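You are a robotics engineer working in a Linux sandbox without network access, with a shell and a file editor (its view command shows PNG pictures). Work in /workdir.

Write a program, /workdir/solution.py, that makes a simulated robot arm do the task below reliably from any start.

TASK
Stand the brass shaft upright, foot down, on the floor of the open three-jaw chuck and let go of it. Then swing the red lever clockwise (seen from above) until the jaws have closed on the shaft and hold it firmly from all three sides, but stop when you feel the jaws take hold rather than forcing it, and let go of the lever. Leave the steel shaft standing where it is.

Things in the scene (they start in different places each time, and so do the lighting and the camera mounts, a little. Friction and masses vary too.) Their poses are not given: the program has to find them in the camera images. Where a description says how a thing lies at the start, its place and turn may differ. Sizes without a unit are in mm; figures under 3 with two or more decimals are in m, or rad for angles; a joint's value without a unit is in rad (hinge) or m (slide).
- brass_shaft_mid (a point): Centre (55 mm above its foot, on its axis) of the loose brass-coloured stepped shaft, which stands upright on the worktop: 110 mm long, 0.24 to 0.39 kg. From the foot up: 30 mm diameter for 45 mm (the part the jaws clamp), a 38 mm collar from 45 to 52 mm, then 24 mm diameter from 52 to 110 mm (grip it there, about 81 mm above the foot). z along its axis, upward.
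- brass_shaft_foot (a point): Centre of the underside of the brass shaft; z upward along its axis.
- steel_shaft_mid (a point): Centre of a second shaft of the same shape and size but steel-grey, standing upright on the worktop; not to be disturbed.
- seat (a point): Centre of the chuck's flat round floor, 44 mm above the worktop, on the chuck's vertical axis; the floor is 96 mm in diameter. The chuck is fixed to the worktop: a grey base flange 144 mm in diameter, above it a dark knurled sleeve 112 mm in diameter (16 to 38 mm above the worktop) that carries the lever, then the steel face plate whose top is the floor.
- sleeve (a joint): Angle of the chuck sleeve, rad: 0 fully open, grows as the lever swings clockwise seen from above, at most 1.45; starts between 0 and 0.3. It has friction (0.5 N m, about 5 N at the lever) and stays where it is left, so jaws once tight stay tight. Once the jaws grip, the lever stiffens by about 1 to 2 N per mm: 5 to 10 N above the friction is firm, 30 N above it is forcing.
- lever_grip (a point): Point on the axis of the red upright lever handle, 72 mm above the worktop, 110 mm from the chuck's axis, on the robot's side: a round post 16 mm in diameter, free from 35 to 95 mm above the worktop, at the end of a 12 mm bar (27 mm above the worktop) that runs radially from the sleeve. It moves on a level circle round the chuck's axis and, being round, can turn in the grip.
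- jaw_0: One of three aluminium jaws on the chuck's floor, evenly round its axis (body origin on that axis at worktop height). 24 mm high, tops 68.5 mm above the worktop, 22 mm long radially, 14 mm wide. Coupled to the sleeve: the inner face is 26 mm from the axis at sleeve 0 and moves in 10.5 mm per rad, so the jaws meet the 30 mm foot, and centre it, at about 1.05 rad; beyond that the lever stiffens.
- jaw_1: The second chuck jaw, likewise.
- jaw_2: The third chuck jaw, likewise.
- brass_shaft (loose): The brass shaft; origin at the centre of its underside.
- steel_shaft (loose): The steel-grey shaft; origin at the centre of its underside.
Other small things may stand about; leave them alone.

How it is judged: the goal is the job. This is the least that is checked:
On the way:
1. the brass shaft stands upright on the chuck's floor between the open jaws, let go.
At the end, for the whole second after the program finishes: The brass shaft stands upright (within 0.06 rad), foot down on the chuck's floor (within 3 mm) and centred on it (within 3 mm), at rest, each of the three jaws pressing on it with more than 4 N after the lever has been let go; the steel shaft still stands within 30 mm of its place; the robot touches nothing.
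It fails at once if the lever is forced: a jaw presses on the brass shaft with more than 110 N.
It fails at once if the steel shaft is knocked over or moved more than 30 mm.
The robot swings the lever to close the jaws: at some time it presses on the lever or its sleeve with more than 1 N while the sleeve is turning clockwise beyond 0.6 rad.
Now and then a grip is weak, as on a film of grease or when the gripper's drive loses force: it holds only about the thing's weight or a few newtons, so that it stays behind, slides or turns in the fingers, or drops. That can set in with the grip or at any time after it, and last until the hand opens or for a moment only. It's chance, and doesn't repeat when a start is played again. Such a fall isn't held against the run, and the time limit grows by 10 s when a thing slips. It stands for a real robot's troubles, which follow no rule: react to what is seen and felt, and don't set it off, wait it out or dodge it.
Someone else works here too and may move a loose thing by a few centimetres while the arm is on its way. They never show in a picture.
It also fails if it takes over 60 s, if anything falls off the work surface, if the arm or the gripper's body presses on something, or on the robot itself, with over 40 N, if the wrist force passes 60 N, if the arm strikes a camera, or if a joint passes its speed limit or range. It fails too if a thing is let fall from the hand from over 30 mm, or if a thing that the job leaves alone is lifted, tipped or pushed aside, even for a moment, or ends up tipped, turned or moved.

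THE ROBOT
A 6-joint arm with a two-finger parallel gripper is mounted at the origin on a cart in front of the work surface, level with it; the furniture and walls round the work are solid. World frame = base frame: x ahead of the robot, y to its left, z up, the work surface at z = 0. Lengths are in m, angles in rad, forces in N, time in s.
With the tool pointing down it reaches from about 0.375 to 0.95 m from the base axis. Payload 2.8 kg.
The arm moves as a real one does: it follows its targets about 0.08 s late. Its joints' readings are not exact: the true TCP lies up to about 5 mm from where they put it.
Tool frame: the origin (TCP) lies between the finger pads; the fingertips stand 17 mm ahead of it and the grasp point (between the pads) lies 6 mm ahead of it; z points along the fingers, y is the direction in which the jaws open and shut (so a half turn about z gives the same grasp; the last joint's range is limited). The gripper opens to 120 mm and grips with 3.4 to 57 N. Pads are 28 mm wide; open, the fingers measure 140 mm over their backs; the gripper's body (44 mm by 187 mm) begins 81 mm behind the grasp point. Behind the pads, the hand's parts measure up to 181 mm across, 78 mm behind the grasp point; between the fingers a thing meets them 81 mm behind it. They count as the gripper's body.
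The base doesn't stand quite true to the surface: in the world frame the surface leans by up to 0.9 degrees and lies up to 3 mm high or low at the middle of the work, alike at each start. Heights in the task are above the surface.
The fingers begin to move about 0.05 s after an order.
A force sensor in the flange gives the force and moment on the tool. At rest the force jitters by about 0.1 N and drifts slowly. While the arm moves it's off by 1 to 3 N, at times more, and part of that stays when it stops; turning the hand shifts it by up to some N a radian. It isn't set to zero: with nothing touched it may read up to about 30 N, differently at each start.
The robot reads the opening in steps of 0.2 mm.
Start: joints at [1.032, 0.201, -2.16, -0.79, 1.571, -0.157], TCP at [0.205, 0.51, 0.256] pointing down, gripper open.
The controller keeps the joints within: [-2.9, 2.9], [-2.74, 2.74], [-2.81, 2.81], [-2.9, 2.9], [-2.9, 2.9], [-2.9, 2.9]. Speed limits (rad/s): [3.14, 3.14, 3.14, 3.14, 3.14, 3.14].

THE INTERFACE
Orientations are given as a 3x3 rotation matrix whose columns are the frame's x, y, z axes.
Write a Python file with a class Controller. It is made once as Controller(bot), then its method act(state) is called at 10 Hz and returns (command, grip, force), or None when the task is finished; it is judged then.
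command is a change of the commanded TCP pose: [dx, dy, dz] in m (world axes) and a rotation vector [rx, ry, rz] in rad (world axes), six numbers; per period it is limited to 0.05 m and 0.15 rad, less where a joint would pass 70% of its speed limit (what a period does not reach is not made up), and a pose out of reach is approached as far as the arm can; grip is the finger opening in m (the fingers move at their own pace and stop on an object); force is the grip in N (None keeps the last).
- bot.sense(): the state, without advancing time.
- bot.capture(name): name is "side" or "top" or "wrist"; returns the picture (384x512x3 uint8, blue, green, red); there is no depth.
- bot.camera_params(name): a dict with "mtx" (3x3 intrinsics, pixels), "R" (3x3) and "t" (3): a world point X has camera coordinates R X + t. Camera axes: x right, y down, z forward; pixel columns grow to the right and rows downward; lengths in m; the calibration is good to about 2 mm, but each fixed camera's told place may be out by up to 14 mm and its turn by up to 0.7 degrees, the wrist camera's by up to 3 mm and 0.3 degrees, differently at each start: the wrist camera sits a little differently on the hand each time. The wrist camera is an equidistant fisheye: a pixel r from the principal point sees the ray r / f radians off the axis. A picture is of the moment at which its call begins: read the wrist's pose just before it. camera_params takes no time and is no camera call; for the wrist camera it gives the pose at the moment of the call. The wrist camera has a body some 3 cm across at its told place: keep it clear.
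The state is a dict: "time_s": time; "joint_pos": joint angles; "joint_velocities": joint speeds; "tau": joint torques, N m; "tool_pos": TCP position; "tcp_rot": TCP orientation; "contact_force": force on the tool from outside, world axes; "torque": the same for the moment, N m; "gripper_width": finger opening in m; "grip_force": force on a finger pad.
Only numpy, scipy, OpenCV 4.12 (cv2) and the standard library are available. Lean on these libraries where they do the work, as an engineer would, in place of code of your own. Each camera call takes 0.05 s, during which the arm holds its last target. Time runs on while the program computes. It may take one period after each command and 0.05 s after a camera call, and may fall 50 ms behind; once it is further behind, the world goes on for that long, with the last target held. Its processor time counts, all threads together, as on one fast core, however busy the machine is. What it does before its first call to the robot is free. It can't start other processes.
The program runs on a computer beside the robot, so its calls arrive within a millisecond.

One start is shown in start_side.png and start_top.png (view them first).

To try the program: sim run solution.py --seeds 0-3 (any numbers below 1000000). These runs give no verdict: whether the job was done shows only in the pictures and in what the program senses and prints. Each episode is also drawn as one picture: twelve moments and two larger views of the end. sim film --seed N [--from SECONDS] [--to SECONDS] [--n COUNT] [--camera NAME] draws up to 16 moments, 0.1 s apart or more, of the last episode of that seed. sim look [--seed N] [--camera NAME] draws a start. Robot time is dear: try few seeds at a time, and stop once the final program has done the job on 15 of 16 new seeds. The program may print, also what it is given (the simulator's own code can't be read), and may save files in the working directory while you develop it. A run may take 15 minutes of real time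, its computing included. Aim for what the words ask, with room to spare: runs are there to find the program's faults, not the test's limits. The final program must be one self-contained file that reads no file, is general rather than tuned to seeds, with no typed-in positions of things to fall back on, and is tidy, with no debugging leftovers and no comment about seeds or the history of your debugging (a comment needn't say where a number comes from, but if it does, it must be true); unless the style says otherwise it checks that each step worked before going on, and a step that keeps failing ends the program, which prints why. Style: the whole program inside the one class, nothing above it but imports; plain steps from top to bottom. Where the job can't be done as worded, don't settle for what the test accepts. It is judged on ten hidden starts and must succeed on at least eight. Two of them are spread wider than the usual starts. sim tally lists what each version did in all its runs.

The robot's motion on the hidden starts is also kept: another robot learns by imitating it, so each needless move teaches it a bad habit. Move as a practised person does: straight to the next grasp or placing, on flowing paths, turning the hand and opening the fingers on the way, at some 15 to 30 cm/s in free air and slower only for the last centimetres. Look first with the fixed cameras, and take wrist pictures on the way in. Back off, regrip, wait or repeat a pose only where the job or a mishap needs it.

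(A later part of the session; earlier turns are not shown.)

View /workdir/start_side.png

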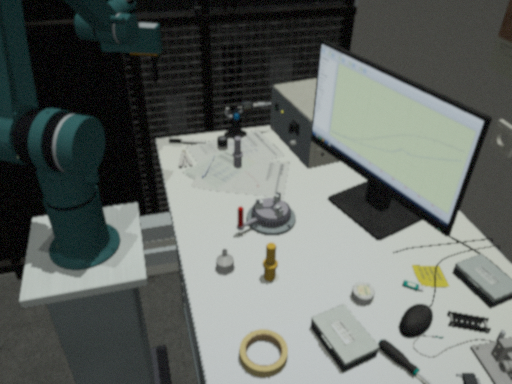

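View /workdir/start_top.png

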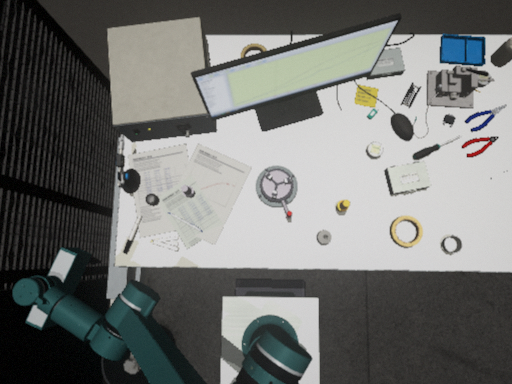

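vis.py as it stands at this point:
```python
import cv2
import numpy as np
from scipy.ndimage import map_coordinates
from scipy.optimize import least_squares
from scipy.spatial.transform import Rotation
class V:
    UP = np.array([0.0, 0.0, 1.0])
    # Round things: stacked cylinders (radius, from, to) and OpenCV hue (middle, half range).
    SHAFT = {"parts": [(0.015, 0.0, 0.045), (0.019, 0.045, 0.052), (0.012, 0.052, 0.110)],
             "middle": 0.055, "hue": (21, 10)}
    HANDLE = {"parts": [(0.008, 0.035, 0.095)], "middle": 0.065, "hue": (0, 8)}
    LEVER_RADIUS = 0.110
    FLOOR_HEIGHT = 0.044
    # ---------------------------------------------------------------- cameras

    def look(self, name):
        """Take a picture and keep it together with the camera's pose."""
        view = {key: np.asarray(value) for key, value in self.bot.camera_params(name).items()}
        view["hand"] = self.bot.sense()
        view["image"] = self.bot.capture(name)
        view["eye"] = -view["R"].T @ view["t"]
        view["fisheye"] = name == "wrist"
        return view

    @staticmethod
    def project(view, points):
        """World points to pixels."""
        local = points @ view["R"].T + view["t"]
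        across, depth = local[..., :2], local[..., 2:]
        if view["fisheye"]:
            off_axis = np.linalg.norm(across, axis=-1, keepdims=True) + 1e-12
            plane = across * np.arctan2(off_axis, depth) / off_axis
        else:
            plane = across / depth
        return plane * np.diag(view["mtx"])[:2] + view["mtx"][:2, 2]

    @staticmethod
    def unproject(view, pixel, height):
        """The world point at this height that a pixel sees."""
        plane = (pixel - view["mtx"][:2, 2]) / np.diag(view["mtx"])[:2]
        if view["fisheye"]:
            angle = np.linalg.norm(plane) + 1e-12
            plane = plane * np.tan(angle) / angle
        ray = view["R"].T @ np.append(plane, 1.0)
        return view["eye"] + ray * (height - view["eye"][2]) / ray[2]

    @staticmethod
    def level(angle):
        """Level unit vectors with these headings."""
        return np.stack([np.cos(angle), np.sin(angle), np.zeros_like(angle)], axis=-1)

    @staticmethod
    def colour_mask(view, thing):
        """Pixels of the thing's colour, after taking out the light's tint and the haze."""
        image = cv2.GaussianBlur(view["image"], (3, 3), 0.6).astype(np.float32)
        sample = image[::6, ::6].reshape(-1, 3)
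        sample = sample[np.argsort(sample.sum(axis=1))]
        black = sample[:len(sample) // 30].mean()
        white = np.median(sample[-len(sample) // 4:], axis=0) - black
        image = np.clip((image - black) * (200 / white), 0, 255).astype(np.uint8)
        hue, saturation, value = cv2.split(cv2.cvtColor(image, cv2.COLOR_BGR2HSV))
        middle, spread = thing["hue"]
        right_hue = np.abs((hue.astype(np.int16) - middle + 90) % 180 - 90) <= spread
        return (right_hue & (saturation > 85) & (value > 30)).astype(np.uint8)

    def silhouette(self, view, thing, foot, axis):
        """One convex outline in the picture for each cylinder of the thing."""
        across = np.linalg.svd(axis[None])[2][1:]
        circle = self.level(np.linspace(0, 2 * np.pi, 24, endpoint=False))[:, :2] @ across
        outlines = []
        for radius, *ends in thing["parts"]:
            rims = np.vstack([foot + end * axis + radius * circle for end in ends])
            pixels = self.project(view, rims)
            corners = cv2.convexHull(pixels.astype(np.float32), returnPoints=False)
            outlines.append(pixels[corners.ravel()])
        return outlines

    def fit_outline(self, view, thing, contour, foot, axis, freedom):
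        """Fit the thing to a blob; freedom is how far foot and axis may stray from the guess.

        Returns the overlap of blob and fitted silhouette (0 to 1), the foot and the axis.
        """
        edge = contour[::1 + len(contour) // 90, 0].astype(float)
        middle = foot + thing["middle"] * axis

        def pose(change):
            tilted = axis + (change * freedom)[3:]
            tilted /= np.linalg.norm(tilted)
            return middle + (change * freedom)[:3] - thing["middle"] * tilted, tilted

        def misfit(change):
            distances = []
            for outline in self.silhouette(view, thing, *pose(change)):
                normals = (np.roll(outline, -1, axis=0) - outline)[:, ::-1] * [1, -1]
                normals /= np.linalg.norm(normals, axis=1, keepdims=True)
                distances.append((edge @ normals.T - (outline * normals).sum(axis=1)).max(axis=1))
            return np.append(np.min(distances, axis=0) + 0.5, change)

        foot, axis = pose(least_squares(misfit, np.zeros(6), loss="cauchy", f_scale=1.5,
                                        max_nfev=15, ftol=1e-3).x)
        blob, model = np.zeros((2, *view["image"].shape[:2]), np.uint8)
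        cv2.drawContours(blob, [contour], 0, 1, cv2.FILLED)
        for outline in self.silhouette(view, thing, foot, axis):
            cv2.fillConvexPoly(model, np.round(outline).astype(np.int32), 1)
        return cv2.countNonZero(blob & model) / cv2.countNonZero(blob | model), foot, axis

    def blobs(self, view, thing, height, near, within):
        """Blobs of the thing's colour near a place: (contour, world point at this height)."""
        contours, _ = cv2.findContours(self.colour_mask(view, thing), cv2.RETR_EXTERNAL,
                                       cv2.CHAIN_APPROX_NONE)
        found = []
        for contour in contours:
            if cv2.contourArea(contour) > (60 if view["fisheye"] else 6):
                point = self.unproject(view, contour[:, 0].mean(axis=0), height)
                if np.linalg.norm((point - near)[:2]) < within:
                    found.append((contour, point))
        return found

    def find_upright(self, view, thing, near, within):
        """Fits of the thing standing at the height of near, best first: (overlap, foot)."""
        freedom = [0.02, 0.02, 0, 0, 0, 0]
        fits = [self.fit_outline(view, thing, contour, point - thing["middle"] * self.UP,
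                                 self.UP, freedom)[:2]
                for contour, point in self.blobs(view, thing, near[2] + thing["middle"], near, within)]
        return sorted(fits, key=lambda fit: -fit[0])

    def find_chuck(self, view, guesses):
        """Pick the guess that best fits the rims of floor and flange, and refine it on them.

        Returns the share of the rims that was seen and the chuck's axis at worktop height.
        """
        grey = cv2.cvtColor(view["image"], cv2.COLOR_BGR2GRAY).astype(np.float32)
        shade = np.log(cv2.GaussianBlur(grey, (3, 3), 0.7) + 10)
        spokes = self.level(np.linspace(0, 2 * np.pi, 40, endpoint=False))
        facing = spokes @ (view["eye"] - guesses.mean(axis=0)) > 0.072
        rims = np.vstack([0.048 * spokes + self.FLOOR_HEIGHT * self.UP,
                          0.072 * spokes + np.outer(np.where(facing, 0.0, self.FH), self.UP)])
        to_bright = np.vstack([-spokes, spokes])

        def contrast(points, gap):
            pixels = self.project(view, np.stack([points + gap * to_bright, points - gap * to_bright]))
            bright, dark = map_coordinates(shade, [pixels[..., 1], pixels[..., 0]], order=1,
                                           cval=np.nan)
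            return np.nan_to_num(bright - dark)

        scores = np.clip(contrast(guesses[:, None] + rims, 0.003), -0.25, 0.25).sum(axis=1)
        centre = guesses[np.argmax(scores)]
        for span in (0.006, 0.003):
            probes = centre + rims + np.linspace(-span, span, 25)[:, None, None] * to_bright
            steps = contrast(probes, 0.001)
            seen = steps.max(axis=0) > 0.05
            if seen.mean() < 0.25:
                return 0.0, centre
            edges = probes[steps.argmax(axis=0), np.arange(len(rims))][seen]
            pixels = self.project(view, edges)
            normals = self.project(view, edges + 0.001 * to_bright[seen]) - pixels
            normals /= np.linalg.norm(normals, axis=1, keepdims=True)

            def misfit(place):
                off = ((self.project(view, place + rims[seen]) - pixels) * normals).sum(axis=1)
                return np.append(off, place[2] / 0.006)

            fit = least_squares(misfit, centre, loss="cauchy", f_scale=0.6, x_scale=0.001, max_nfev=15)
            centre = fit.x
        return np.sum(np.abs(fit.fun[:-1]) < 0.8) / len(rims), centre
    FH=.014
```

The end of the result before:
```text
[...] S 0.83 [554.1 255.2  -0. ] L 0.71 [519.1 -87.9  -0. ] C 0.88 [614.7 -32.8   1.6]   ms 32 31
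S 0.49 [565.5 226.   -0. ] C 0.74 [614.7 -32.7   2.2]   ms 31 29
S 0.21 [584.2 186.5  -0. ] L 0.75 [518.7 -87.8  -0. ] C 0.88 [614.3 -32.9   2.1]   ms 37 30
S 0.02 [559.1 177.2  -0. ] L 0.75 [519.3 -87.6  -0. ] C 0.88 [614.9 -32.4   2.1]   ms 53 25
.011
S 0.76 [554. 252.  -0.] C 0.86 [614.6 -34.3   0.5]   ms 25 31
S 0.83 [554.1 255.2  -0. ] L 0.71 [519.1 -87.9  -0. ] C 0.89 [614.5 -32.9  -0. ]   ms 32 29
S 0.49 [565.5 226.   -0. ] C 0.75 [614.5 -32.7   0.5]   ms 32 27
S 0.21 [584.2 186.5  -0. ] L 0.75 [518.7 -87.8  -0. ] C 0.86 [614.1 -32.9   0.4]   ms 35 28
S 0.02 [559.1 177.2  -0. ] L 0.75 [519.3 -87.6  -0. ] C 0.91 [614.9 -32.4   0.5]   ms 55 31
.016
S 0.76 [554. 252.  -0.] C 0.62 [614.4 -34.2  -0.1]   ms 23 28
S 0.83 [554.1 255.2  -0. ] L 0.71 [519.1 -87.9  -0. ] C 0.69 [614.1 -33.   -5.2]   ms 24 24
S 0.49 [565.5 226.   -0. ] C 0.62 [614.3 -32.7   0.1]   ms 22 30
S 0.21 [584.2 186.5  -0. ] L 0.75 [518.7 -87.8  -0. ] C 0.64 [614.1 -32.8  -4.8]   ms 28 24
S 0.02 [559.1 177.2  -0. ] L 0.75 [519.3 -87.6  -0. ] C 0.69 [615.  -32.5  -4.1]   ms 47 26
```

```bash
cd /workdir; cat > t3.py <<'E'
import pickle,cv2,numpy as np,glob
rows=[]
ims=[pickle.load(open(f,'rb'))[1][9]['image'] for f in sorted(glob.glob('data/p_*'))]+[pickle.load(open('data/s10.pkl','rb'))['side'][1]]
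for im in ims:
    image = cv2.GaussianBlur(im, (3, 3), 0.6).astype(np.float32)
    sample = image[::6, ::6].reshape(-1, 3)
    sample = sample[np.argsort(sample.sum(axis=1))]
    black = sample[:len(sample) // 30].mean()
    white = np.median(sample[-len(sample) // 4:], axis=0) - black
    image = np.clip((image - black) * (200 / white), 0, 255).astype(np.uint8)
    h,s,v=cv2.split(cv2.cvtColor(image, cv2.COLOR_BGR2HSV)); ok=(abs(h.astype(int)-21)<=10)&(v>30)
    ch=image.max(2)-image.min(2)
    pal=np.array([[0,0,0],[255,0,0],[255,255,0],[0,255,0],[0,255,255],[0,0,255],[255,255,255]],np.uint8)
    rows.append(np.hstack([image,pal[np.digitize(s*ok,[25,40,55,70,85,110])],pal[np.digitize(ch*ok,[10,15,20,25,30,40])]]))
cv2.imwrite('pics/z.png',np.vstack(rows))
E
python3 t3.py
```

View /workdir/pics/z.png

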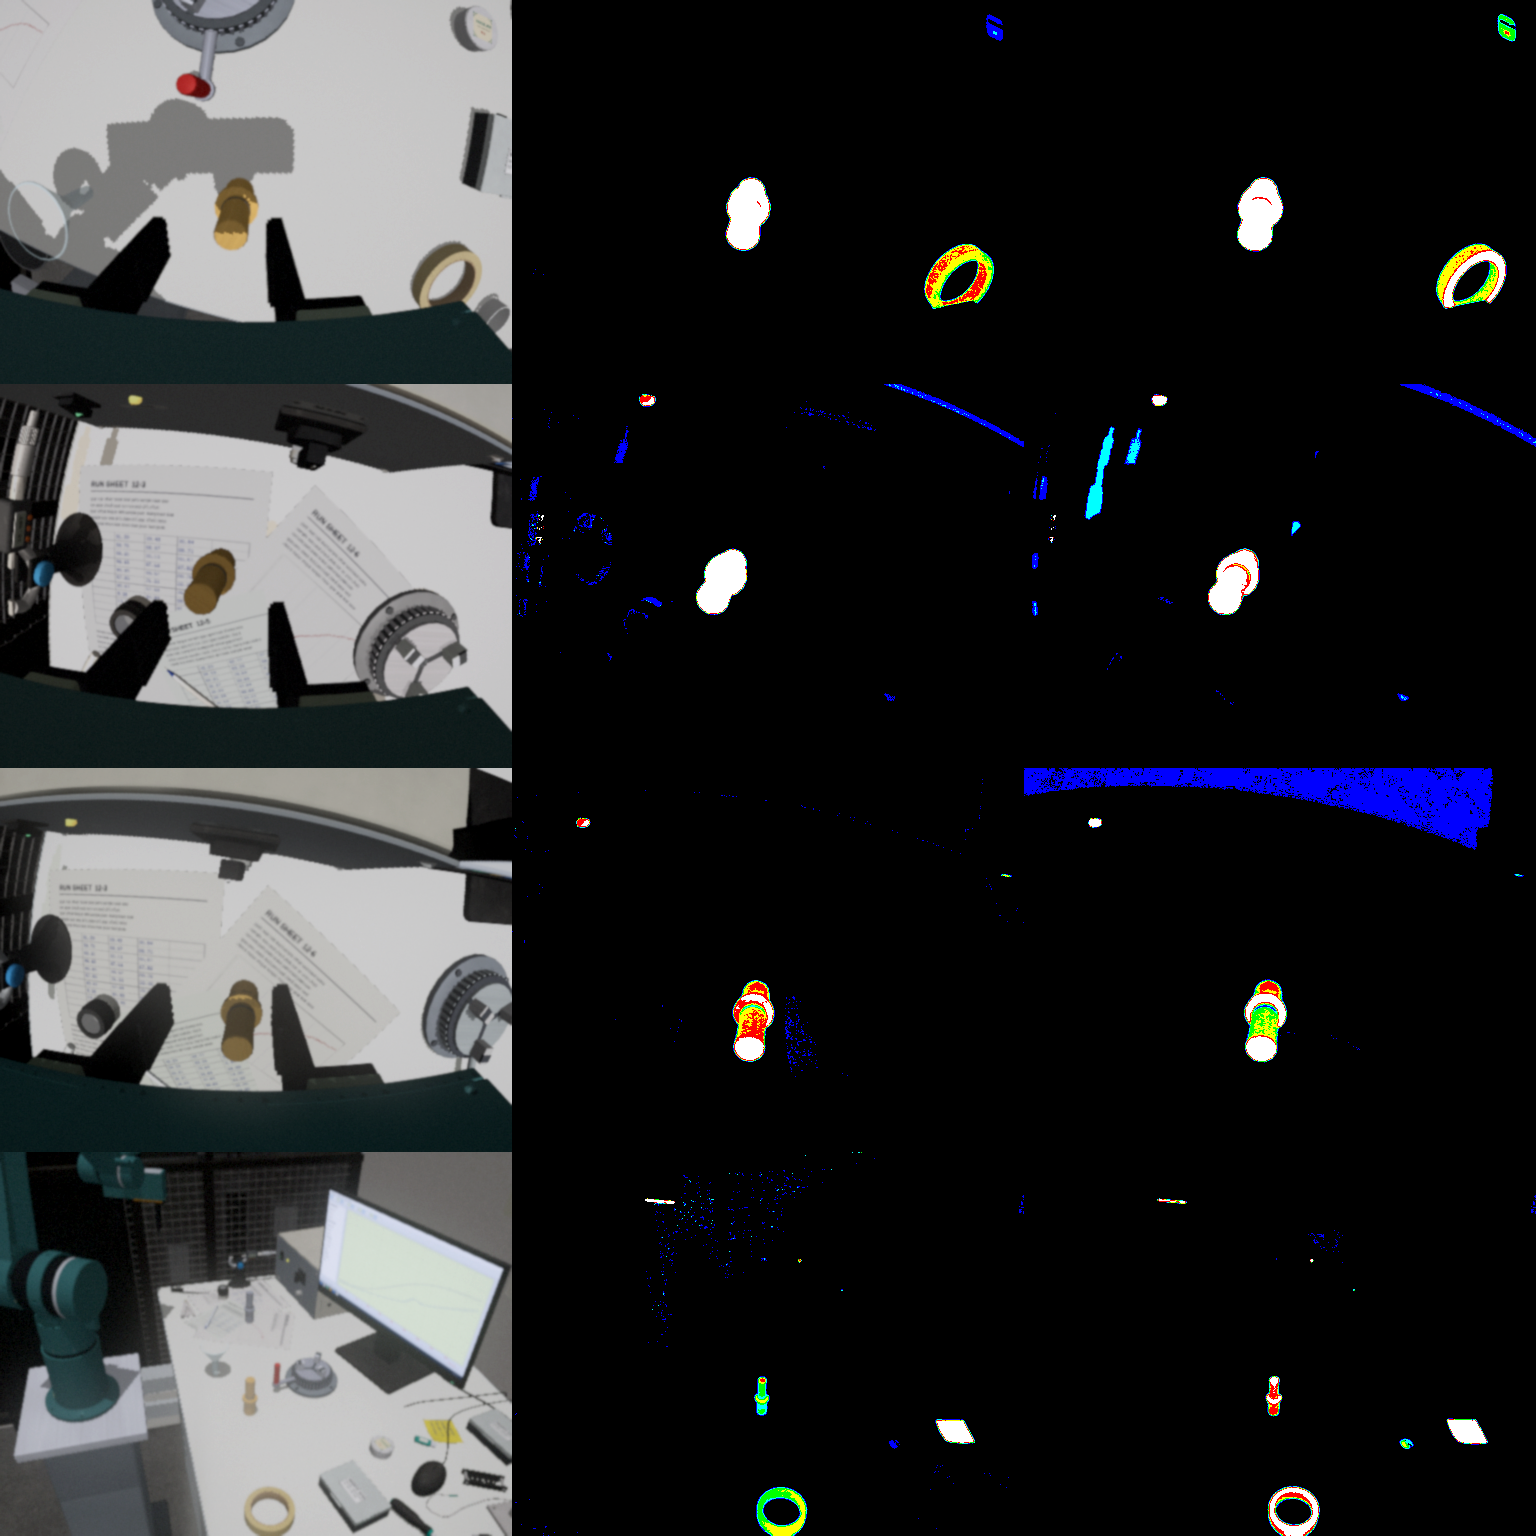

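```bash
cd /workdir; cat > head.py <<'E'
import cv2
import numpy as np
from scipy.ndimage import map_coordinates
from scipy.optimize import least_squares
from scipy.spatial.transform import Rotation


class Controller:
    """Stands the brass shaft in the chuck, then swings the lever until the jaws hold it.

    Each step of the job is a generator that yields one command per control period.
    """

    PERIOD = 0.1
    UP = np.array([0.0, 0.0, 1.0])

    # Round things: stacked cylinders (radius, from, to) and OpenCV hue (middle, half range).
    SHAFT = {"parts": [(0.015, 0.0, 0.045), (0.019, 0.045, 0.052), (0.012, 0.052, 0.110)],
             "middle": 0.055, "hue": (21, 10)}
    HANDLE = {"parts": [(0.008, 0.035, 0.095)], "middle": 0.065, "hue": (0, 8)}
    LEVER_RADIUS = 0.110
    FLOOR_HEIGHT = 0.044

    SHAFT_GRIP = 0.087      # TCP above the shaft's foot
    HANDLE_GRIP = 0.080     # TCP above the worktop
    CARRY_HEIGHT = 0.120    # the shaft's foot above the worktop
    SPEED = 0.28
    ACCELERATION = 0.7

    def __init__(self, bot):
        self.bot = bot
        self.state = bot.sense()
        self.position = np.array(self.state["tool_pos"])    # where the TCP is meant to be
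        self.rotation = self.pointing_down(self.heading(self.state["tcp_rot"][:, 0]))
        self.velocity = np.zeros(3)
        self.spin = np.zeros(3)
        self.opening = self.state["gripper_width"]
        self.squeeze = 30.0
        self.chuck = self.lever = None      # their axes at worktop height
        self.foot = self.axis = None        # the shaft, where it was last seen
        self.steps = self.job()

    def act(self, state):
        self.state = state
        try:
            return next(self.steps, None)
        except RuntimeError as reason:
            print(f"Stopped: {reason}.")
            return None

    # ---------------------------------------------------------------- the job

    def job(self):
        self.survey()
        for _ in range(4):
            if (yield from self.grasp_standing_shaft()) and (yield from self.seat_shaft()):
                break
            raise RuntimeError("lost")
        else:
            raise RuntimeError("the shaft could not be stood in the chuck")
        yield from self.grasp_lever()
        yield from self.swing_lever()
        yield from self.leave_lever()

    def survey(self):
        """Find the shaft, the lever and the chuck in the top camera."""
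        for _ in range(3):
            view = self.look("top")
            shafts = self.find_upright(view, self.SHAFT, np.zeros(3), 0.85)
            around = self.LEVER_RADIUS * self.level(np.linspace(-np.pi, np.pi, 240))
            chucks = [(*self.find_chuck(view, lever + around), lever)
                      for _, lever in self.find_upright(view, self.HANDLE, np.zeros(3), 0.8)]
            if shafts and chucks:
                overlap, self.foot = shafts[0]
                seen, self.chuck, self.lever = max(chucks, key=lambda fit: fit[0])
                if overlap > 0.4 and seen > 0.6:
                    self.axis = self.UP
                    self.chuck[2] = 0.0
                    return
        raise RuntimeError("the top camera does not show the brass shaft and the chuck")

    def grasp_standing_shaft(self):
        """Come down over the shaft, following it in the wrist camera, and grip its neck."""
        self.opening = 0.066
        # Far back on the bench the camera is turned aside, clear of what stands behind.
        yaw = np.interp(self.foot[0], [0.55, 0.62], [self.heading(self.chuck - self.lever), -0.5])
        seen, next_look = False, 0.0
        for _ in range(100):
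            goal = self.foot + self.SHAFT_GRIP * self.UP
            away, above = self.offset_from(goal)
            if away < 0.15 and above > 0.025 and self.state["time_s"] >= next_look:
                fits = self.find_upright(self.look("wrist"), self.SHAFT, self.foot, 0.1)
                next_look = self.state["time_s"] + 0.3
                if fits and fits[0][0] > 0.65:
                    seen, self.foot = True, fits[0][1]
                    continue
            if away < 0.001 and above < 0.001:
                return (yield from self.close_on(0.024))
            if away > 0.012 or not seen:
                goal[2] += max(0.065, min(above, 0.065 + 0.3 * away))
            yield self.move(goal, self.pointing_down(yaw), climb=0.15)
        return False

    def seat_shaft(self):
        """Carry the shaft over the chuck, lower it until the floor takes it, and let go."""
        rotation = self.pointing_down(self.heading(self.chuck - self.lever))
        hang = self.state["tcp_rot"].T @ (self.foot - self.state["tool_pos"])
        seen, next_look = False, self.state["time_s"] + 0.3
        for _ in range(100):
            goal = self.chuck + self.FLOOR_HEIGHT * self.UP - rotation.apply(hang)
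            away, above = self.offset_from(goal)
            if self.state["time_s"] >= next_look:
                view = self.look("wrist")
                next_look = self.state["time_s"] + 0.4
                hang = self.find_in_hand(view, hang)
                if hang is None:
                    return False
                if away < 0.15:
                    seen = self.update_chuck(view) or seen
                continue
            if away < 0.002 and above < 0.012:
                break
            clear = self.CARRY_HEIGHT - self.FLOOR_HEIGHT
            if away > 0.03 and above < clear - 0.06:
                goal[:2] = self.position[:2]
            goal[2] += clear if away > 0.025 or not seen else 0.007
            yield self.move(goal, rotation)
        else:
            raise RuntimeError("the wrist camera does not show the chuck")

        loads = [self.state["contact_force"][2]]
        while self.state["contact_force"][2] < np.median(loads) + 4.0:
            if self.position[2] < goal[2] - 0.012:
                return False
            loads.append(self.state["contact_force"][2])
            yield self.move(goal - 0.02 * self.UP, rotation, climb=0.018)
        self.foot = self.chuck + self.FLOOR_HEIGHT * self.UP
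        self.opening = 0.050
        yield self.command(self.position - 0.8 * self.PERIOD * self.velocity, rotation)
        yield from self.open_to(0.050)
        return True

    def grasp_lever(self):
        """Draw back from the shaft along the lever's bar, come down over the handle and grip it."""
        seen, next_look = False, 0.0
        for _ in range(60):
            goal = self.lever + self.HANDLE_GRIP * self.UP
            away, above = self.offset_from(goal)
            if away < 0.05 and above > 0.02 and self.state["time_s"] >= next_look:
                view = self.look("wrist")
                next_look = self.state["time_s"] + 0.2
                self.lever[2] = self.chuck[2]
                fits = self.find_upright(view, self.HANDLE, self.lever, 0.05)
                if fits and fits[0][0] > 0.6:
                    seen, self.lever = True, fits[0][1]
                    continue
            if away < 0.001 and above < 0.001:
                return (yield from self.close_on(0.016))
            if away > 0.012 or not seen:
                goal[2] += 0.050
            yield self.move(goal, self.pointing_down(self.heading(self.chuck - self.lever)), climb=0.15)
        return False

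    def swing_lever(self):
        """Swing the lever clockwise until it is firmly stiffer than its friction."""
        self.squeeze = 20.0
        start = angle = self.heading(self.chuck - self.position)
        radius, height = self.offset_from(self.chuck)
        speed, pushes = 0.0, []
        while start - angle < 1.25:
            force = self.state["contact_force"] - self.unloaded
            push = -force @ self.level(angle + np.pi / 2)
            if len(pushes) > 6 and push - np.median(pushes[-14:-2]) > 6.5:
                for _ in range(4):
                    yield self.hold()
                return True
            pushes.append(push)
            radius -= np.clip(0.00004 * force @ self.level(angle), -0.0005, 0.0005)
            speed = min(speed + 0.05, np.interp(start - angle, [0.45, 0.68], [0.14, 0.022]))
            angle -= speed * self.PERIOD / self.LEVER_RADIUS
            yield self.command(self.chuck - radius * self.level(angle) + height * self.UP,
                               self.pointing_down(angle))
        return False

    def leave_lever(self):
        yield from self.open_to(0.042)
        goal = self.position + 0.06 * self.UP
        while self.offset_from(goal)[1] < -0.001:
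            yield self.move(goal, self.rotation)

    # ---------------------------------------------------------------- moving

    def command(self, position, rotation):
        """The command that takes the hand to this pose in one period."""
        lagging = self.position - 0.072 * self.velocity
        drift = lagging - self.state["tool_pos"]
        self.velocity = (position - self.position) / self.PERIOD
        self.spin = (rotation * self.rotation.inv()).as_rotvec() / self.PERIOD
        self.position, self.rotation = position, rotation
        # Drift is taken out only in brisk moves, so never against a contact.
        trim = 0.12 * drift if np.linalg.norm(self.velocity) > 0.145 else 0.0
        change = np.append(self.velocity * self.PERIOD + trim, self.spin * self.PERIOD)
        return change, self.opening, self.squeeze

    def hold(self):
        return self.command(self.position, self.rotation)

    def move(self, goal, rotation, climb=SPEED):
        """One period towards a pose. Travel, height and turn ramp separately, which rounds corners."""
        gap, flat = goal - self.position, 1 - self.UP
        velocity = (self.ramp(gap * flat, self.velocity * flat, self.SPEED, self.ACCELERATION)
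                    + self.ramp(gap * self.UP, self.velocity * self.UP, climb, self.ACCELERATION))
        spin = self.ramp((rotation * self.rotation.inv()).as_rotvec(), self.spin, 1.1, 3.0)
        return self.command(self.position + velocity * self.PERIOD,
                            Rotation.from_rotvec(spin * self.PERIOD) * self.rotation)

    def ramp(self, gap, rate, top_rate, acceleration):
        """The next rate of a motion that is to close the gap and stop there."""
        distance, notch = np.linalg.norm(gap) + 1e-12, acceleration * self.PERIOD
        braking = np.sqrt(2 * acceleration * distance + notch ** 2 / 4) - notch / 2
        change = gap / distance * min(top_rate, braking, distance / self.PERIOD) - rate
        limit = notch * (1.5 if change @ rate < 0 else 1.0)
        return rate + change * min(1.0, limit / (np.linalg.norm(change) + 1e-12))

    def close_on(self, diameter):
        """Close the fingers; true if they stop on something of this diameter."""
        self.opening = 0.0
        self.unloaded = np.array(self.state["contact_force"])
        for _ in range(12):
            before = self.state["gripper_width"]
            yield self.hold()
            if before - self.state["gripper_width"] < 0.001 and self.state["grip_force"] > 0.5:
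                break
        return abs(self.state["gripper_width"] - diameter) < 0.003

    def open_to(self, width):
        self.opening = width
        for _ in range(15):
            if self.state["gripper_width"] > width - 0.012:
                return
            yield self.hold()
        raise RuntimeError("the fingers do not open")

    def offset_from(self, point):
        """The hand's level distance from a point and its height above it."""
        gap = self.position - point
        return np.linalg.norm(gap[:2]), gap[2]

    @staticmethod
    def pointing_down(yaw):
        return Rotation.from_euler("xz", [np.pi, yaw])

    @staticmethod
    def heading(vector):
        return np.arctan2(vector[1], vector[0])

E
python3 - <<'E'
v=open('vis.py').read()
v=v[v.index('    # -------'):v.index('    FH=')].replace('self.FH','0.010')
v=v.replace('def colour_mask','def vividness').replace('''"""Pixels of the thing's colour, after taking out the light's tint and the haze."""''','''"""Saturation of the pixels with the thing's hue, the light's tint and haze taken out."""''')
v=v.replace("return (right_hue & (saturation > 85) & (value > 30)).astype(np.uint8)","return saturation * (right_hue & (value > 25))")
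a=v.index('        contours, _ = cv2.findContours(self.colour'); b=v.index('    def find_upright')
v=v[:a]+'''        def outlines(mask):
            mask = cv2.morphologyEx(mask.astype(np.uint8), cv2.MORPH_CLOSE, np.ones((3, 3)))
            contours, _ = cv2.findContours(mask, cv2.RETR_EXTERNAL, cv2.CHAIN_APPROX_NONE)
            return [c for c in contours if cv2.contourArea(c) > (100 if view["fisheye"] else 8)]

        vivid, found = self.vividness(view, thing), []
        for patch in outlines(vivid > 42):
            inside = cv2.drawContours(np.zeros_like(vivid), [patch], 0, 1, cv2.FILLED) > 0
            # A threshold of its own parts the thing from paler neighbours and allows for glare.
            for contour in outlines(inside & (vivid > 0.55 * np.percentile(vivid[inside], 95))):
                point = self.unproject(view, contour[:, 0].mean(axis=0), height)
                if np.linalg.norm((point - near)[:2]) < within:
                    found.append((contour, point))
        return found

'''+v[b:]
v=v.replace('''        def pose(change):
            tilted = axis + (change * freedom)[3:]
            tilted /= np.linalg.norm(tilted)
            return middle + (change * freedom)[:3] - thing["middle"] * tilted, tilted
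''','''        ways = np.diag(freedom)[np.flatnonzero(freedom)]

        def pose(change):
            shift, tilt = np.split(change @ ways, 2)
            tilted = (axis + tilt) / np.linalg.norm(axis + tilt)
            return middle + shift - thing["middle"] * tilted, tilted
''').replace("* axis\n\n        ways","* axis\n        ways").replace("np.zeros(6)","np.zeros(len(ways))").replace("axis=0) + 0.5, change","axis=0), change")
v+='''
    def update_chuck(self, view):
        """Correct the chuck's place, and the lever's with it, from a wrist picture."""
        grid = np.mgrid[-0.033:0.034:0.003, -0.033:0.034:0.003, 0:1].reshape(3, -1).T
        seen, centre = self.find_chuck(view, self.chuck + grid)
        if seen > 0.5:
            self.lever = self.lever + centre - self.chuck
            self.chuck = centre
        return seen > 0.5

    def find_in_hand(self, view, hang):
        """The held shaft's foot in the tool frame, given the last estimate; None if it is gone."""
        tcp, turn = view["hand"]["tool_pos"], view["hand"]["tcp_rot"]
        foot = tcp + turn @ hang
        fits = [self.fit_outline(view, self.SHAFT, contour, foot, self.UP, [0.004, 0.004, 0.01, 0, 0, 0])
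                for contour, _ in self.blobs(view, self.SHAFT, foot[2] + self.SHAFT["middle"], foot, 0.04)]
        overlap, foot, _ = max(fits, key=lambda fit: fit[0], default=(0.0, None, None))
        return turn.T @ (foot - tcp) if overlap > 0.55 else None
'''
open('solution.py','w').write(open('head.py').read()+v)
E
cat > wrap.txt <<'E'

import pickle, time
Base = Controller
class Controller(Base):
    def __init__(self, bot):
        self.L=[]; self.V=[]; self.E=[]; self.fn='data/r_%d.pkl'%time.time_ns(); print(self.fn)
        super().__init__(bot)
    def ev(self,n,*a): self.E.append((self.state['time_s'],n,pickle.loads(pickle.dumps(a))))
    def look(self,n):
        v=super().look(n); self.V.append(v); return v
    def act(self,s):
        try: r=super().act(s)
        except Exception:
            import traceback; print(traceback.format_exc()); r=None
        g=self.steps; ph=[]
        while g is not None and hasattr(g,'gi_yieldfrom'): ph.append(g.__name__); g=g.gi_yieldfrom
        self.L.append((s,r,self.position.copy(),'/'.join(ph[1:]),None if self.chuck is None else self.chuck.copy()))
        with open(self.fn,'ab') as f: pickle.dump((self.L,self.V,self.E),f)
        self.L=[]; self.V=[]; self.E=[]
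        return r
def _w(n):
    f=getattr(Base,n)
    def g(self,*a,**k):
        t=time.process_time(); r=f(self,*a,**k); self.ev(n,r,time.process_time()-t); return r
    setattr(Controller,n,g)
for n in dir(Base):
    if n.startswith('find_'): _w(n)
E
cat > dev.sh <<'E'
#!/bin/bash
cat solution.py wrap.txt $2 > dev.py; sim run dev.py --seeds $1 > o.txt
grep -E "^seed [0-9]+:|data/r_" o.txt | paste - - | awk '{gsub(":","",$2); print "mv",$NF,"data/run"$2".pkl"}' | sh
grep -vE "data/r_|printed:|drawn" o.txt | sed 's/peaks (.*limit)//'; grep drawn o.txt | tail -1
E
chmod +x dev.sh
cat > show.py <<'E'
import pickle,sys,numpy as np
np.set_printoptions(precision=1,suppress=True,linewidth=200)
def load(i):
    L,V,E=[],[],[]
    with open(f'data/run{i}.pkl','rb') as f:
        while True:
            try: a,b,c=pickle.load(f)
            except EOFError: return L,V,E
            L+=a;V+=b;E+=c
def fm(x):
    if isinstance(x,np.ndarray): return str(x*1e3)
    if isinstance(x,(list,tuple)): return '('+' '.join(fm(y) for y in x[:3])+')'
    return '%.2f'%x if isinstance(x,float) else str(x)
if __name__=='__main__':
    L,V,E=load(sys.argv[1]); a,b=map(float,sys.argv[2:4]) if len(sys.argv)>2 else (0,99)
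    for s,r,p,ph,ch in L:
        if not a<=s['time_s']<=b: continue
        print('%.2f'%s['time_s'],ph[-14:],s['tool_pos']*1e3,p*1e3,'F',s['tcp_rot'].T@(s['contact_force']-L[0][0]['contact_force']),'w%.1f g%.1f'%(s['gripper_width']*1e3,s['grip_force']),*[n[5:]+fm(x) for t,n,x in E if t==s['time_s']])
E
./dev.sh 0-2; python3 show.py 0
```

```text
seed 0: ran (15.15 s)
  : {'wrist_N': 29.09, 'joint_speed': 0.5}
seed 1: ran (15.0 s)
  : {'wrist_N': 20.84, 'joint_speed': 0.51}
seed 2: ran (14.85 s)
  : {'wrist_N': 15.6, 'joint_speed': 0.51}; upsets: ['brass_shaft was moved 19 mm at 3.2 s']
3 run
seed 2 drawn, picture: /workdir/pics/film_24_2.png
0.00 standing_shaft [202.8 506.7 251.5] [205.8 500.4 251.5] F [0. 0. 0.] w120.0 g0.0 upright(((0.73 [ 549.9 -221.2   -0. ]) (0.27 [ 343.1 -443.3   -0. ])) 0.05) upright(((0.55 [453.5  58.6  -0. ])) 0.02) chuck((0.94 [562.   90.6  -1.6]) 0.02)
0.15 standing_shaft [203.1 506.4 252.4] [211.8 487.8 251.5] F [ 0.8 -1.5  0.3] w113.9 g0.0
0.25 standing_shaft [207.6 500.1 254.5] [220.9 468.8 251.5] F [ 1.4 -0.4 -0.1] w89.1 g0.0
0.35 standing_shaft [214.5 485.4 254.2] [232.9 443.5 251.5] F [ 2.9 -1.3 -1.6] w69.3 g0.0
0.45 standing_shaft [224.4 464.4 254. ] [245.  418.3 251.5] F [ 1.2  0.8 -1.1] w66.4 g0.0
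0.55 standing_shaft [236.4 438.9 253.8] [257.  393.  251.5] F [1.4 1.1 1.9] w66.1 g0.0
0.65 standing_shaft [248.5 413.4 253.8] [269.1 367.7 251.5] F [ 2.2  0.7 -0.5] w66.1 g0.0
0.75 standing_shaft [260.6 387.9 253.7] [281.1 342.4 251.5] F [-0.8  2.6 -1. ] w65.9 g0.0
0.85 standing_shaft [272.7 362.5 253.5] [293.2 317.2 251.5] F [ 2.1  5.5 -0.3] w65.9 g0.0
0.95 standing_shaft [284.7 337.1 253.4] [305.2 291.9 251.5] F [1.6 5.  1. ] w65.9 g0.0
1.05 standing_shaft [297.  311.9 253.5] [317.3 266.6 251.5] F [ 3.5  4.3 -0.1] w65.9 g0.0
1.15 standing_shaft [309.4 286.8 253.7] [329.3 241.3 251.5] F [4.5 5.1 0.1] w65.9 g0.0
1.25 standing_shaft [321.9 261.6 254. ] [341.4 216.1 251.5] F [ 3.4  4.8 -0.5] w65.9 g0.0
1.35 standing_shaft [334.3 236.3 254.1] [353.5 190.8 251.5] F [3.5 3.8 1.7] w65.9 g0.0
1.45 standing_shaft [346.4 210.9 254.1] [365.5 165.5 251.5] F [3.5 6.1 0.1] w65.9 g0.0
1.55 standing_shaft [358.3 185.4 253.7] [377.6 140.3 251.5] F [ 4.   3.8 -0.2] w65.9 g0.0
1.65 standing_shaft [369.9 159.8 253.4] [389.6 115.  251.5] F [ 5.3  3.8 -0.5] w65.9 g0.0
1.75 standing_shaft [380.1 134.2 253.4] [401.7  89.7 251.5] F [4.3 3.8 0.3] w65.9 g0.0
1.85 standing_shaft [388.8 108.8 250.7] [413.7  64.4 251.5] F [4.3 5.2 1.2] w65.9 g0.0
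1.95 standing_shaft [401.   83.7 250.7] [425.8  39.2 246.9] F [5.7 4.8 0.9] w65.9 g0.0
2.05 standing_shaft [414.5  58.7 250.6] [437.8  13.9 239. ] F [ 5.9  5.1 -1.1] w65.9 g0.0
2.15 standing_shaft [427.1  33.5 245.5] [449.9 -11.4 230.8] F [3.5 3.3 0.1] w65.9 g0.0
2.25 standing_shaft [439.1   8.4 237.1] [461.9 -36.7 222.5] F [ 4.2  4.9 -1.2] w65.9 g0.0
2.35 standing_shaft [451.4 -16.9 228.7] [474.  -61.9 214.1] F [4.1 5.  0.9] w65.9 g0.0
2.45 standing_shaft [463.9 -42.1 220.4] [486.  -87.2 205.8] F [4.  3.6 0.4] w65.9 g0.0
2.55 standing_shaft [476.4 -67.4 212.1] [ 496.1 -113.3  196.6] F [3.9 4.9 0. ] w65.9 g0.0 upright(((0.86 [ 537.8 -221.4   -0. ])) 0.03)
2.70 standing_shaft [489.  -93.1 203.3] [ 506.2 -139.4  187.8] F [ 4.4 -0.2  0.1] w65.9 g0.0
2.80 standing_shaft [ 499.1 -118.6  194.9] [ 516.3 -165.6  179.3] F [5.1 4.5 1.6] w65.9 g0.0
2.90 standing_shaft [ 509.3 -145.2  185.9] [ 526.1 -188.9  170.6] F [ 4.5  5.8 -0.5] w65.9 g0.0 upright(((0.91 [ 538.8 -219.4   -0. ])) 0.03)
3.05 standing_shaft [ 520.3 -170.8  176.8] [ 533.1 -205.8  162.5] F [ 5.2  1.9 -1.8] w65.9 g0.0
3.15 standing_shaft [ 529.  -192.9  169. ] [ 537.5 -216.2  156.4] F [4.4 5.5 0.6] w65.9 g0.0
3.25 standing_shaft [ 534.9 -208.6  160.7] [ 538.8 -219.5  143.3] F [ 3.7  6.6 -0.4] w65.9 g0.0 upright(((0.91 [ 538.8 -219.5   -0. ])) 0.02)
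3.40 standing_shaft [ 541.2 -218.3  154.1] [ 538.8 -219.5  128.3] F [ 3.6  4.5 -2.8] w65.9 g0.0
3.50 standing_shaft [ 541.7 -221.   140.2] [ 538.8 -219.5  113.3] F [4.  4.7 1. ] w65.9 g0.0
3.60 standing_shaft [ 543.4 -221.9  126. ] [ 538.6 -219.6   98.3] F [3.1 5.4 0.9] w65.9 g0.0 upright(((0.92 [ 538.6 -219.6   -0. ])) 0.02)
3.75 standing_shaft [ 544.5 -222.1  111.1] [ 538.6 -219.6   88.8] F [ 4.4  4.8 -1.3] w65.9 g0.0
3.85 standing_shaft [ 542.8 -221.9   97. ] [ 538.6 -219.6   87. ] F [3.7 5.3 1.1] w65.9 g0.0
3.95 shaft/close_on [ 541.7 -221.7   87.9] [ 538.6 -219.6   87. ] F [3.5 4.6 1.2] w65.9 g0.0
4.05 shaft/close_on [ 541.7 -221.8   86.9] [ 538.6 -219.6   87. ] F [ 3.8  4.6 -0. ] w59.8 g0.0
4.15 shaft/close_on [ 541.6 -221.9   86.9] [ 538.6 -219.6   87. ] F [ 3.9  4.4 -0.1] w34.9 g0.0
4.25 shaft/close_on [ 541.1 -221.9   86.6] [ 538.6 -219.6   87. ] F [4.2 5.5 0.3] w23.4 g29.9
4.35 seat_shaft [ 541.  -221.7   86.6] [ 538.6 -219.6   94. ] F [4.  5.4 0.2] w23.4 g29.9
4.45 seat_shaft [ 540.8 -221.4   86.6] [ 538.6 -219.6  108. ] F [5.2 5.8 3.5] w23.4 g30.0
4.55 seat_shaft [ 537.6 -219.5   90.8] [ 538.6 -219.6  129. ] F [4.4 3.4 7. ] w23.4 g30.0
4.65 seat_shaft [ 538.5 -220.4  108.3] [ 538.6 -219.6  157. ] F [4.7 6.5 4.8] w23.4 g30.0 in_hand([-4.9  0.5 91.8] 0.02)
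4.80 seat_shaft [ 536.4 -219.9  131.8] [ 539.2 -212.7  181.4] F [2.5 7.1 7.5] w23.4 g30.0
4.90 seat_shaft [ 534.5 -217.5  156.1] [ 540.4 -198.7  198.8] F [4.5 6.2 2.5] w23.4 g30.0
5.00 seat_shaft [ 537.6 -213.1  183.3] [ 542.3 -177.8  209.3] F [4.4 7.6 1.9] w23.4 g30.0
5.10 seat_shaft [ 539.1 -197.7  199.5] [ 544.8 -149.9  212.1] F [0.8 5.7 4.5] w23.4 g30.0 in_hand([-4.9  0.3 92.1] 0.02)
5.25 seat_shaft [ 544.9 -176.4  212. ] [ 547.3 -122.   212.1] F [ 0.2 14.4  3. ] w23.4 g30.0
5.35 seat_shaft [ 548.  -146.2  213.2] [549.8 -94.2 212.1] F [4.5 5.  1.3] w23.4 g30.0
5.45 seat_shaft [ 549.1 -116.8  211.7] [552.3 -66.3 212.1] F [3.5 4.2 3.1] w23.4 g30.0
5.55 seat_shaft [550.7 -88.4 210.9] [554.9 -38.4 213. ] F [4.  4.3 1.6] w23.4 g30.0 in_hand([-5.2  0.4 93. ] 0.02)
5.70 seat_shaft [553.  -61.2 211.2] [557.4 -10.5 213. ] F [ 1.4 12.7  3.4] w23.4 g30.0
5.80 seat_shaft [555.7 -32.4 212.2] [560.   17.4 213. ] F [4.4 5.6 2.8] w23.4 g30.0
5.90 seat_shaft [556.4  -3.8 211.9] [562.5  45.3 213. ] F [2.7 6.5 2.3] w23.4 g30.0
6.00 seat_shaft [559.6  23.8 214.6] [557.3  67.2 212.5] F [5.3 4.7 2.6] w23.4 g30.0 in_hand([-4.7  0.  92.1] 0.02) chuck((0.74 [547.   90.2   0.4]) 0.03)
6.15 seat_shaft [561.9  49.5 215.9] [553.7  82.3 212.5] F [ 2.7 10.9  3.1] w23.4 g30.0
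6.25 seat_shaft [559.9  71.  216.3] [551.7  90.7 205.5] F [3.5 3.7 2.7] w23.4 g30.0
6.35 seat_shaft [556.2  85.3 214.3] [551.5  91.6 191.5] F [3.1 3.  1.9] w23.4 g30.0
6.45 seat_shaft [555.8  92.2 206.6] [550.8  91.1 170.5] F [4.4 3.2 1.7] w23.4 g30.0 in_hand([-4.3  0.5 90.7] 0.02) chuck((0.74 [546.8  89.5  -0.4]) 0.04)
6.60 seat_shaft [554.7  93.2 188.8] [550.8  91.1 153.5] F [3.3 4.6 0.6] w23.4 g30.0
6.70 seat_shaft [554.   92.3 169.1] [550.8  91.1 143.5] F [5.8 6.4 3.2] w23.4 g30.0
6.80 seat_shaft [551.1  92.1 150.6] [550.8  91.1 141.7] F [2.4 5.9 5.5] w23.4 g30.0
6.90 seat_shaft [551.6  92.6 143. ] [550.8  91.1 139.9] F [3.5 4.6 3. ] w23.4 g30.0
7.00 seat_shaft [553.2  92.8 142.9] [550.8  91.1 138.1] F [4.  4.1 3. ] w23.4 g30.0
7.10 seat_shaft [553.7  92.5 141.8] [550.8  91.1 136.3] F [3.8 4.6 3. ] w23.4 g30.0
7.20 seat_shaft [553.1  92.5 139.4] [550.8  91.1 134.5] F [4.  4.7 3.4] w23.4 g30.0
7.30 seat_shaft [552.8  92.6 137.3] [550.8  91.1 132.7] F [4.2 5.3 3.7] w23.4 g30.0
7.40 seat_shaft [552.9  92.6 135.4] [550.8  91.1 130.9] F [4.1 5.2 2.9] w23.4 g30.0
7.50 seat_shaft [552.8  92.7 133.4] [550.8  91.1 129.1] F [4.4 5.4 3.2] w23.4 g30.0
7.60 seat_shaft [552.8  92.7 131.6] [550.8  91.1 127.3] F [4.7 5.  3.6] w23.4 g30.0
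7.70 seat_shaft [552.8  92.7 129.8] [550.8  91.1 128.7] F [ 1.2  3.9 -2.7] w23.4 g30.0
7.80 _shaft/open_to [553.5  92.7 129.6] [550.8  91.1 128.7] F [4.7 4.6 0.2] w29.5 g0.0
7.90 grasp_lever [553.6  92.8 129.8] [544.1  89.1 129.6] F [ 4.6  4.8 -0.4] w46.8 g0.0
8.00 grasp_lever [551.2  92.7 128.7] [530.7  85.1 129.6] F [ 4.8  5.4 -1. ] w49.5 g0.0
8.10 grasp_lever [540.2  92.5 127.4] [510.6  79.1 129.6] F [ 5.1  4.2 -0.3] w50.0 g0.0
8.20 grasp_lever [525.7  88.3 128.5] [483.7  71.  129.6] F [ 3.8  4.2 -0.7] w50.0 g0.0
8.30 grasp_lever [504.   81.2 129. ] [463.1  63.5 129.6] F [ 5.3  5.9 -0.3] w50.0 g0.0 upright(((0.78 [441.2  55.5  -0.4])) 0.02)
8.45 grasp_lever [477.9  72.3 129.5] [449.1  58.4 129.6] F [ 4.7  5.2 -1. ] w50.0 g0.0
8.55 grasp_lever [459.7  65.5 129.4] [442.3  56.5 122.6] F [2.8 5.1 0.8] w50.0 g0.0 upright(((0.77 [442.2  56.5  -0.4])) 0.02)
8.70 grasp_lever [449.2  59.9 130.3] [442.2  56.5 108.6] F [ 3.7  6.  -0.9] w50.0 g0.0
8.80 grasp_lever [447.2  58.6 124.9] [442.   55.9  93.6] F [ 4.   4.8 -0.6] w50.0 g0.0 upright(((0.79 [442.   55.9  -0.4])) 0.02)
8.95 grasp_lever [446.9  58.4 109.7] [442.   55.9  82.7] F [ 2.4  4.8 -2.5] w50.0 g0.0
9.05 grasp_lever [444.7  57.5  94.3] [442.   55.9  79.6] F [1.5 4.9 1.3] w50.0 g0.0
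9.15 lever/close_on [443.2  57.3  84. ] [442.   55.9  79.6] F [3.7 4.8 0.9] w50.0 g0.0
9.25 lever/close_on [443.6  56.8  81.8] [442.   55.9  79.6] F [ 3.6  5.4 -0.6] w43.7 g0.0
9.35 lever/close_on [444.   56.4  82.1] [442.   55.9  79.6] F [ 4.4  5.5 -0.7] w19.0 g0.3
9.45 lever/close_on [443.8  57.2  82. ] [442.   55.9  79.6] F [ 3.5  1.2 -2.4] w15.4 g30.0
9.55 swing_lever [443.8  57.2  81.9] [440.5  60.7  79.6] F [ 0.5 -0.5 -8.3] w15.4 g30.0
9.65 swing_lever [443.9  57.1  81.9] [438.1  70.4  79.6] F [-0.3  1.1 -8.5] w15.6 g20.0
9.75 swing_lever [443.6  59.   81.9] [436.6  84.4  79.6] F [ 4.  10.4 -0.3] w15.6 g20.0
9.85 swing_lever [441.2  68.9  81.8] [436.7  98.4  79.6] F [ 0.4 10.3 -6.5] w15.6 g20.0
9.95 swing_lever [439.1  82.8  81.8] [438.9 112.3  79.6] F [7.9 9.4 3.2] w15.6 g20.0
10.05 swing_lever [438.9  96.7  81.7] [441.8 122.4  79.6] F [10.7  8.   6.6] w15.6 g20.0
10.15 swing_lever [440.3 109.7  81.6] [443.6 127.7  79.6] F [ 6.7  8.9 -0.2] w15.6 g20.0
10.25 swing_lever [442.3 118.8  81.5] [444.7 130.5  79.6] F [ 4.  10.5 -3.2] w15.6 g20.0
10.35 swing_lever [443.7 123.8  81.5] [445.4 132.6  79.6] F [ 4.4 11.5 -5.2] w15.6 g20.0
10.45 swing_lever [444.6 126.6  81.5] [446.2 134.7  79.6] F [ 3.3  9.9 -6.5] w15.6 g20.0
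10.55 swing_lever [445.3 128.7  81.5] [447.1 136.7  79.6] F [ 3.7 10.6 -7.9] w15.6 g20.0
10.65 swing_lever [446.1 130.8  81.5] [448.  138.7  79.6] F [ 4.5 11.  -8.4] w15.6 g20.0
10.75 swing_lever [446.9 132.9  81.4] [448.9 140.7  79.6] F [ 3.4 11.3 -8.8] w15.6 g20.0
10.85 swing_lever [447.8 135.   81.4] [449.9 142.7  79.6] F [ 3.2 11.1 -8.4] w15.6 g20.0
10.95 swing_lever [448.7 137.   81.4] [450.9 144.7  79.6] F [ 4.3 10.6 -8. ] w15.6 g20.0
11.05 swing_lever [449.7 139.   81.4] [452.  146.6  79.6] F [ 4.4 10.3 -8.6] w15.6 g20.0
11.15 swing_lever [450.7 141.1  81.4] [453.  148.6  79.6] F [ 3.  11.2 -8.4] w15.6 g20.0
11.25 swing_lever [451.7 143.1  81.4] [454.1 150.5  79.6] F [ 3.3 11.  -9.1] w15.6 g20.0
11.35 swing_lever [452.8 145.   81.4] [455.3 152.4  79.6] F [ 3.  11.1 -9.1] w15.6 g20.0
11.45 swing_lever [453.9 147.   81.4] [456.5 154.3  79.6] F [ 4.1 11.1 -8.4] w15.6 g20.0
11.55 swing_lever [455.1 148.9  81.4] [457.7 156.1  79.6] F [ 3.9 10.5 -9.3] w15.6 g20.0
11.65 swing_lever [456.3 150.8  81.4] [459.  157.9  79.6] F [  4.2  10.7 -10.5] w15.6 g20.0
11.75 swing_lever [457.6 152.7  81.4] [460.4 159.7  79.6] F [  5.1  11.4 -10. ] w15.6 g20.0
11.85 swing_lever [458.9 154.6  81.4] [461.8 161.4  79.6] F [  4.3  11.5 -10.3] w15.6 g20.0
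11.95 swing_lever [460.2 156.4  81.4] [463.2 163.1  79.6] F [  5.4  10.3 -10. ] w15.6 g20.0
12.05 swing_lever [461.6 158.3  81.4] [464.6 164.9  79.6] F [ 3.9 11.1 -9.8] w15.6 g20.0
12.15 swing_lever [463.  160.   81.4] [466.1 166.5  79.6] F [  4.8  10.5 -10.6] w15.6 g20.0
12.25 swing_lever [464.4 161.8  81.4] [467.6 168.2  79.6] F [  3.2  10.4 -11.2] w15.6 g20.0
12.35 swing_lever [465.9 163.5  81.4] [469.1 169.8  79.6] F [  3.6  10.4 -11.4] w15.6 g20.0
12.45 swing_lever [467.4 165.2  81.4] [470.7 171.4  79.6] F [  3.4  11.7 -12. ] w15.6 g20.0
12.55 swing_lever [468.7 166.6  81.3] [472.3 173.   79.6] F [  3.3  13.3 -15.1] w15.6 g20.0
12.65 swing_lever [470.  167.9  81.3] [473.9 174.6  79.6] F [  3.1  16.1 -17.4] w15.6 g20.0
12.75 swing_lever [471.2 169.3  81.3] [473.9 174.6  79.6] F [  2.3  19.5 -20.8] w15.6 g20.0
12.85 swing_lever [472.1 170.1  81.2] [473.9 174.6  79.6] F [  2.7  20.8 -22.2] w15.6 g20.0
12.95 swing_lever [472.2 170.1  81.2] [473.9 174.6  79.6] F [  3.1  20.9 -22.2] w15.6 g20.0
13.05 swing_lever [472.2 170.1  81.2] [473.9 174.6  79.6] F [  3.3  20.8 -22.3] w15.6 g20.0
13.15 _lever/open_to [472.2 170.1  81.2] [473.9 174.6  79.6] F [  3.4  20.5 -22.1] w15.6 g20.0
13.25 _lever/open_to [473.1 170.   80.7] [473.9 174.6  79.6] F [11.1  7.2 -2.3] w22.0 g1.6
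13.35 leave_lever [474.8 170.7  81.2] [473.9 174.6  86.6] F [12.2  5.  -0.6] w38.8 g0.0
13.45 leave_lever [473.3 171.3  79.9] [473.9 174.6 100.6] F [10.8  4.1 -0.1] w41.7 g0.0
13.55 leave_lever [472.1 171.9  86.5] [473.9 174.6 120.8] F [11.1  4.2  1.6] w42.0 g0.0
13.65 leave_lever [472.7 172.3 102.6] [473.9 174.6 133.9] F [11.7  5.8  2.2] w42.0 g0.0
13.75 leave_lever [474.2 173.2 123. ] [473.9 174.6 139.6] F [11.7  3.7 -1.6] w42.0 g0.0
13.85  [474.6 173.4 135.1] [473.9 174.6 139.6] F [11.2  4.6 -1.9] w42.0 g0.0
```

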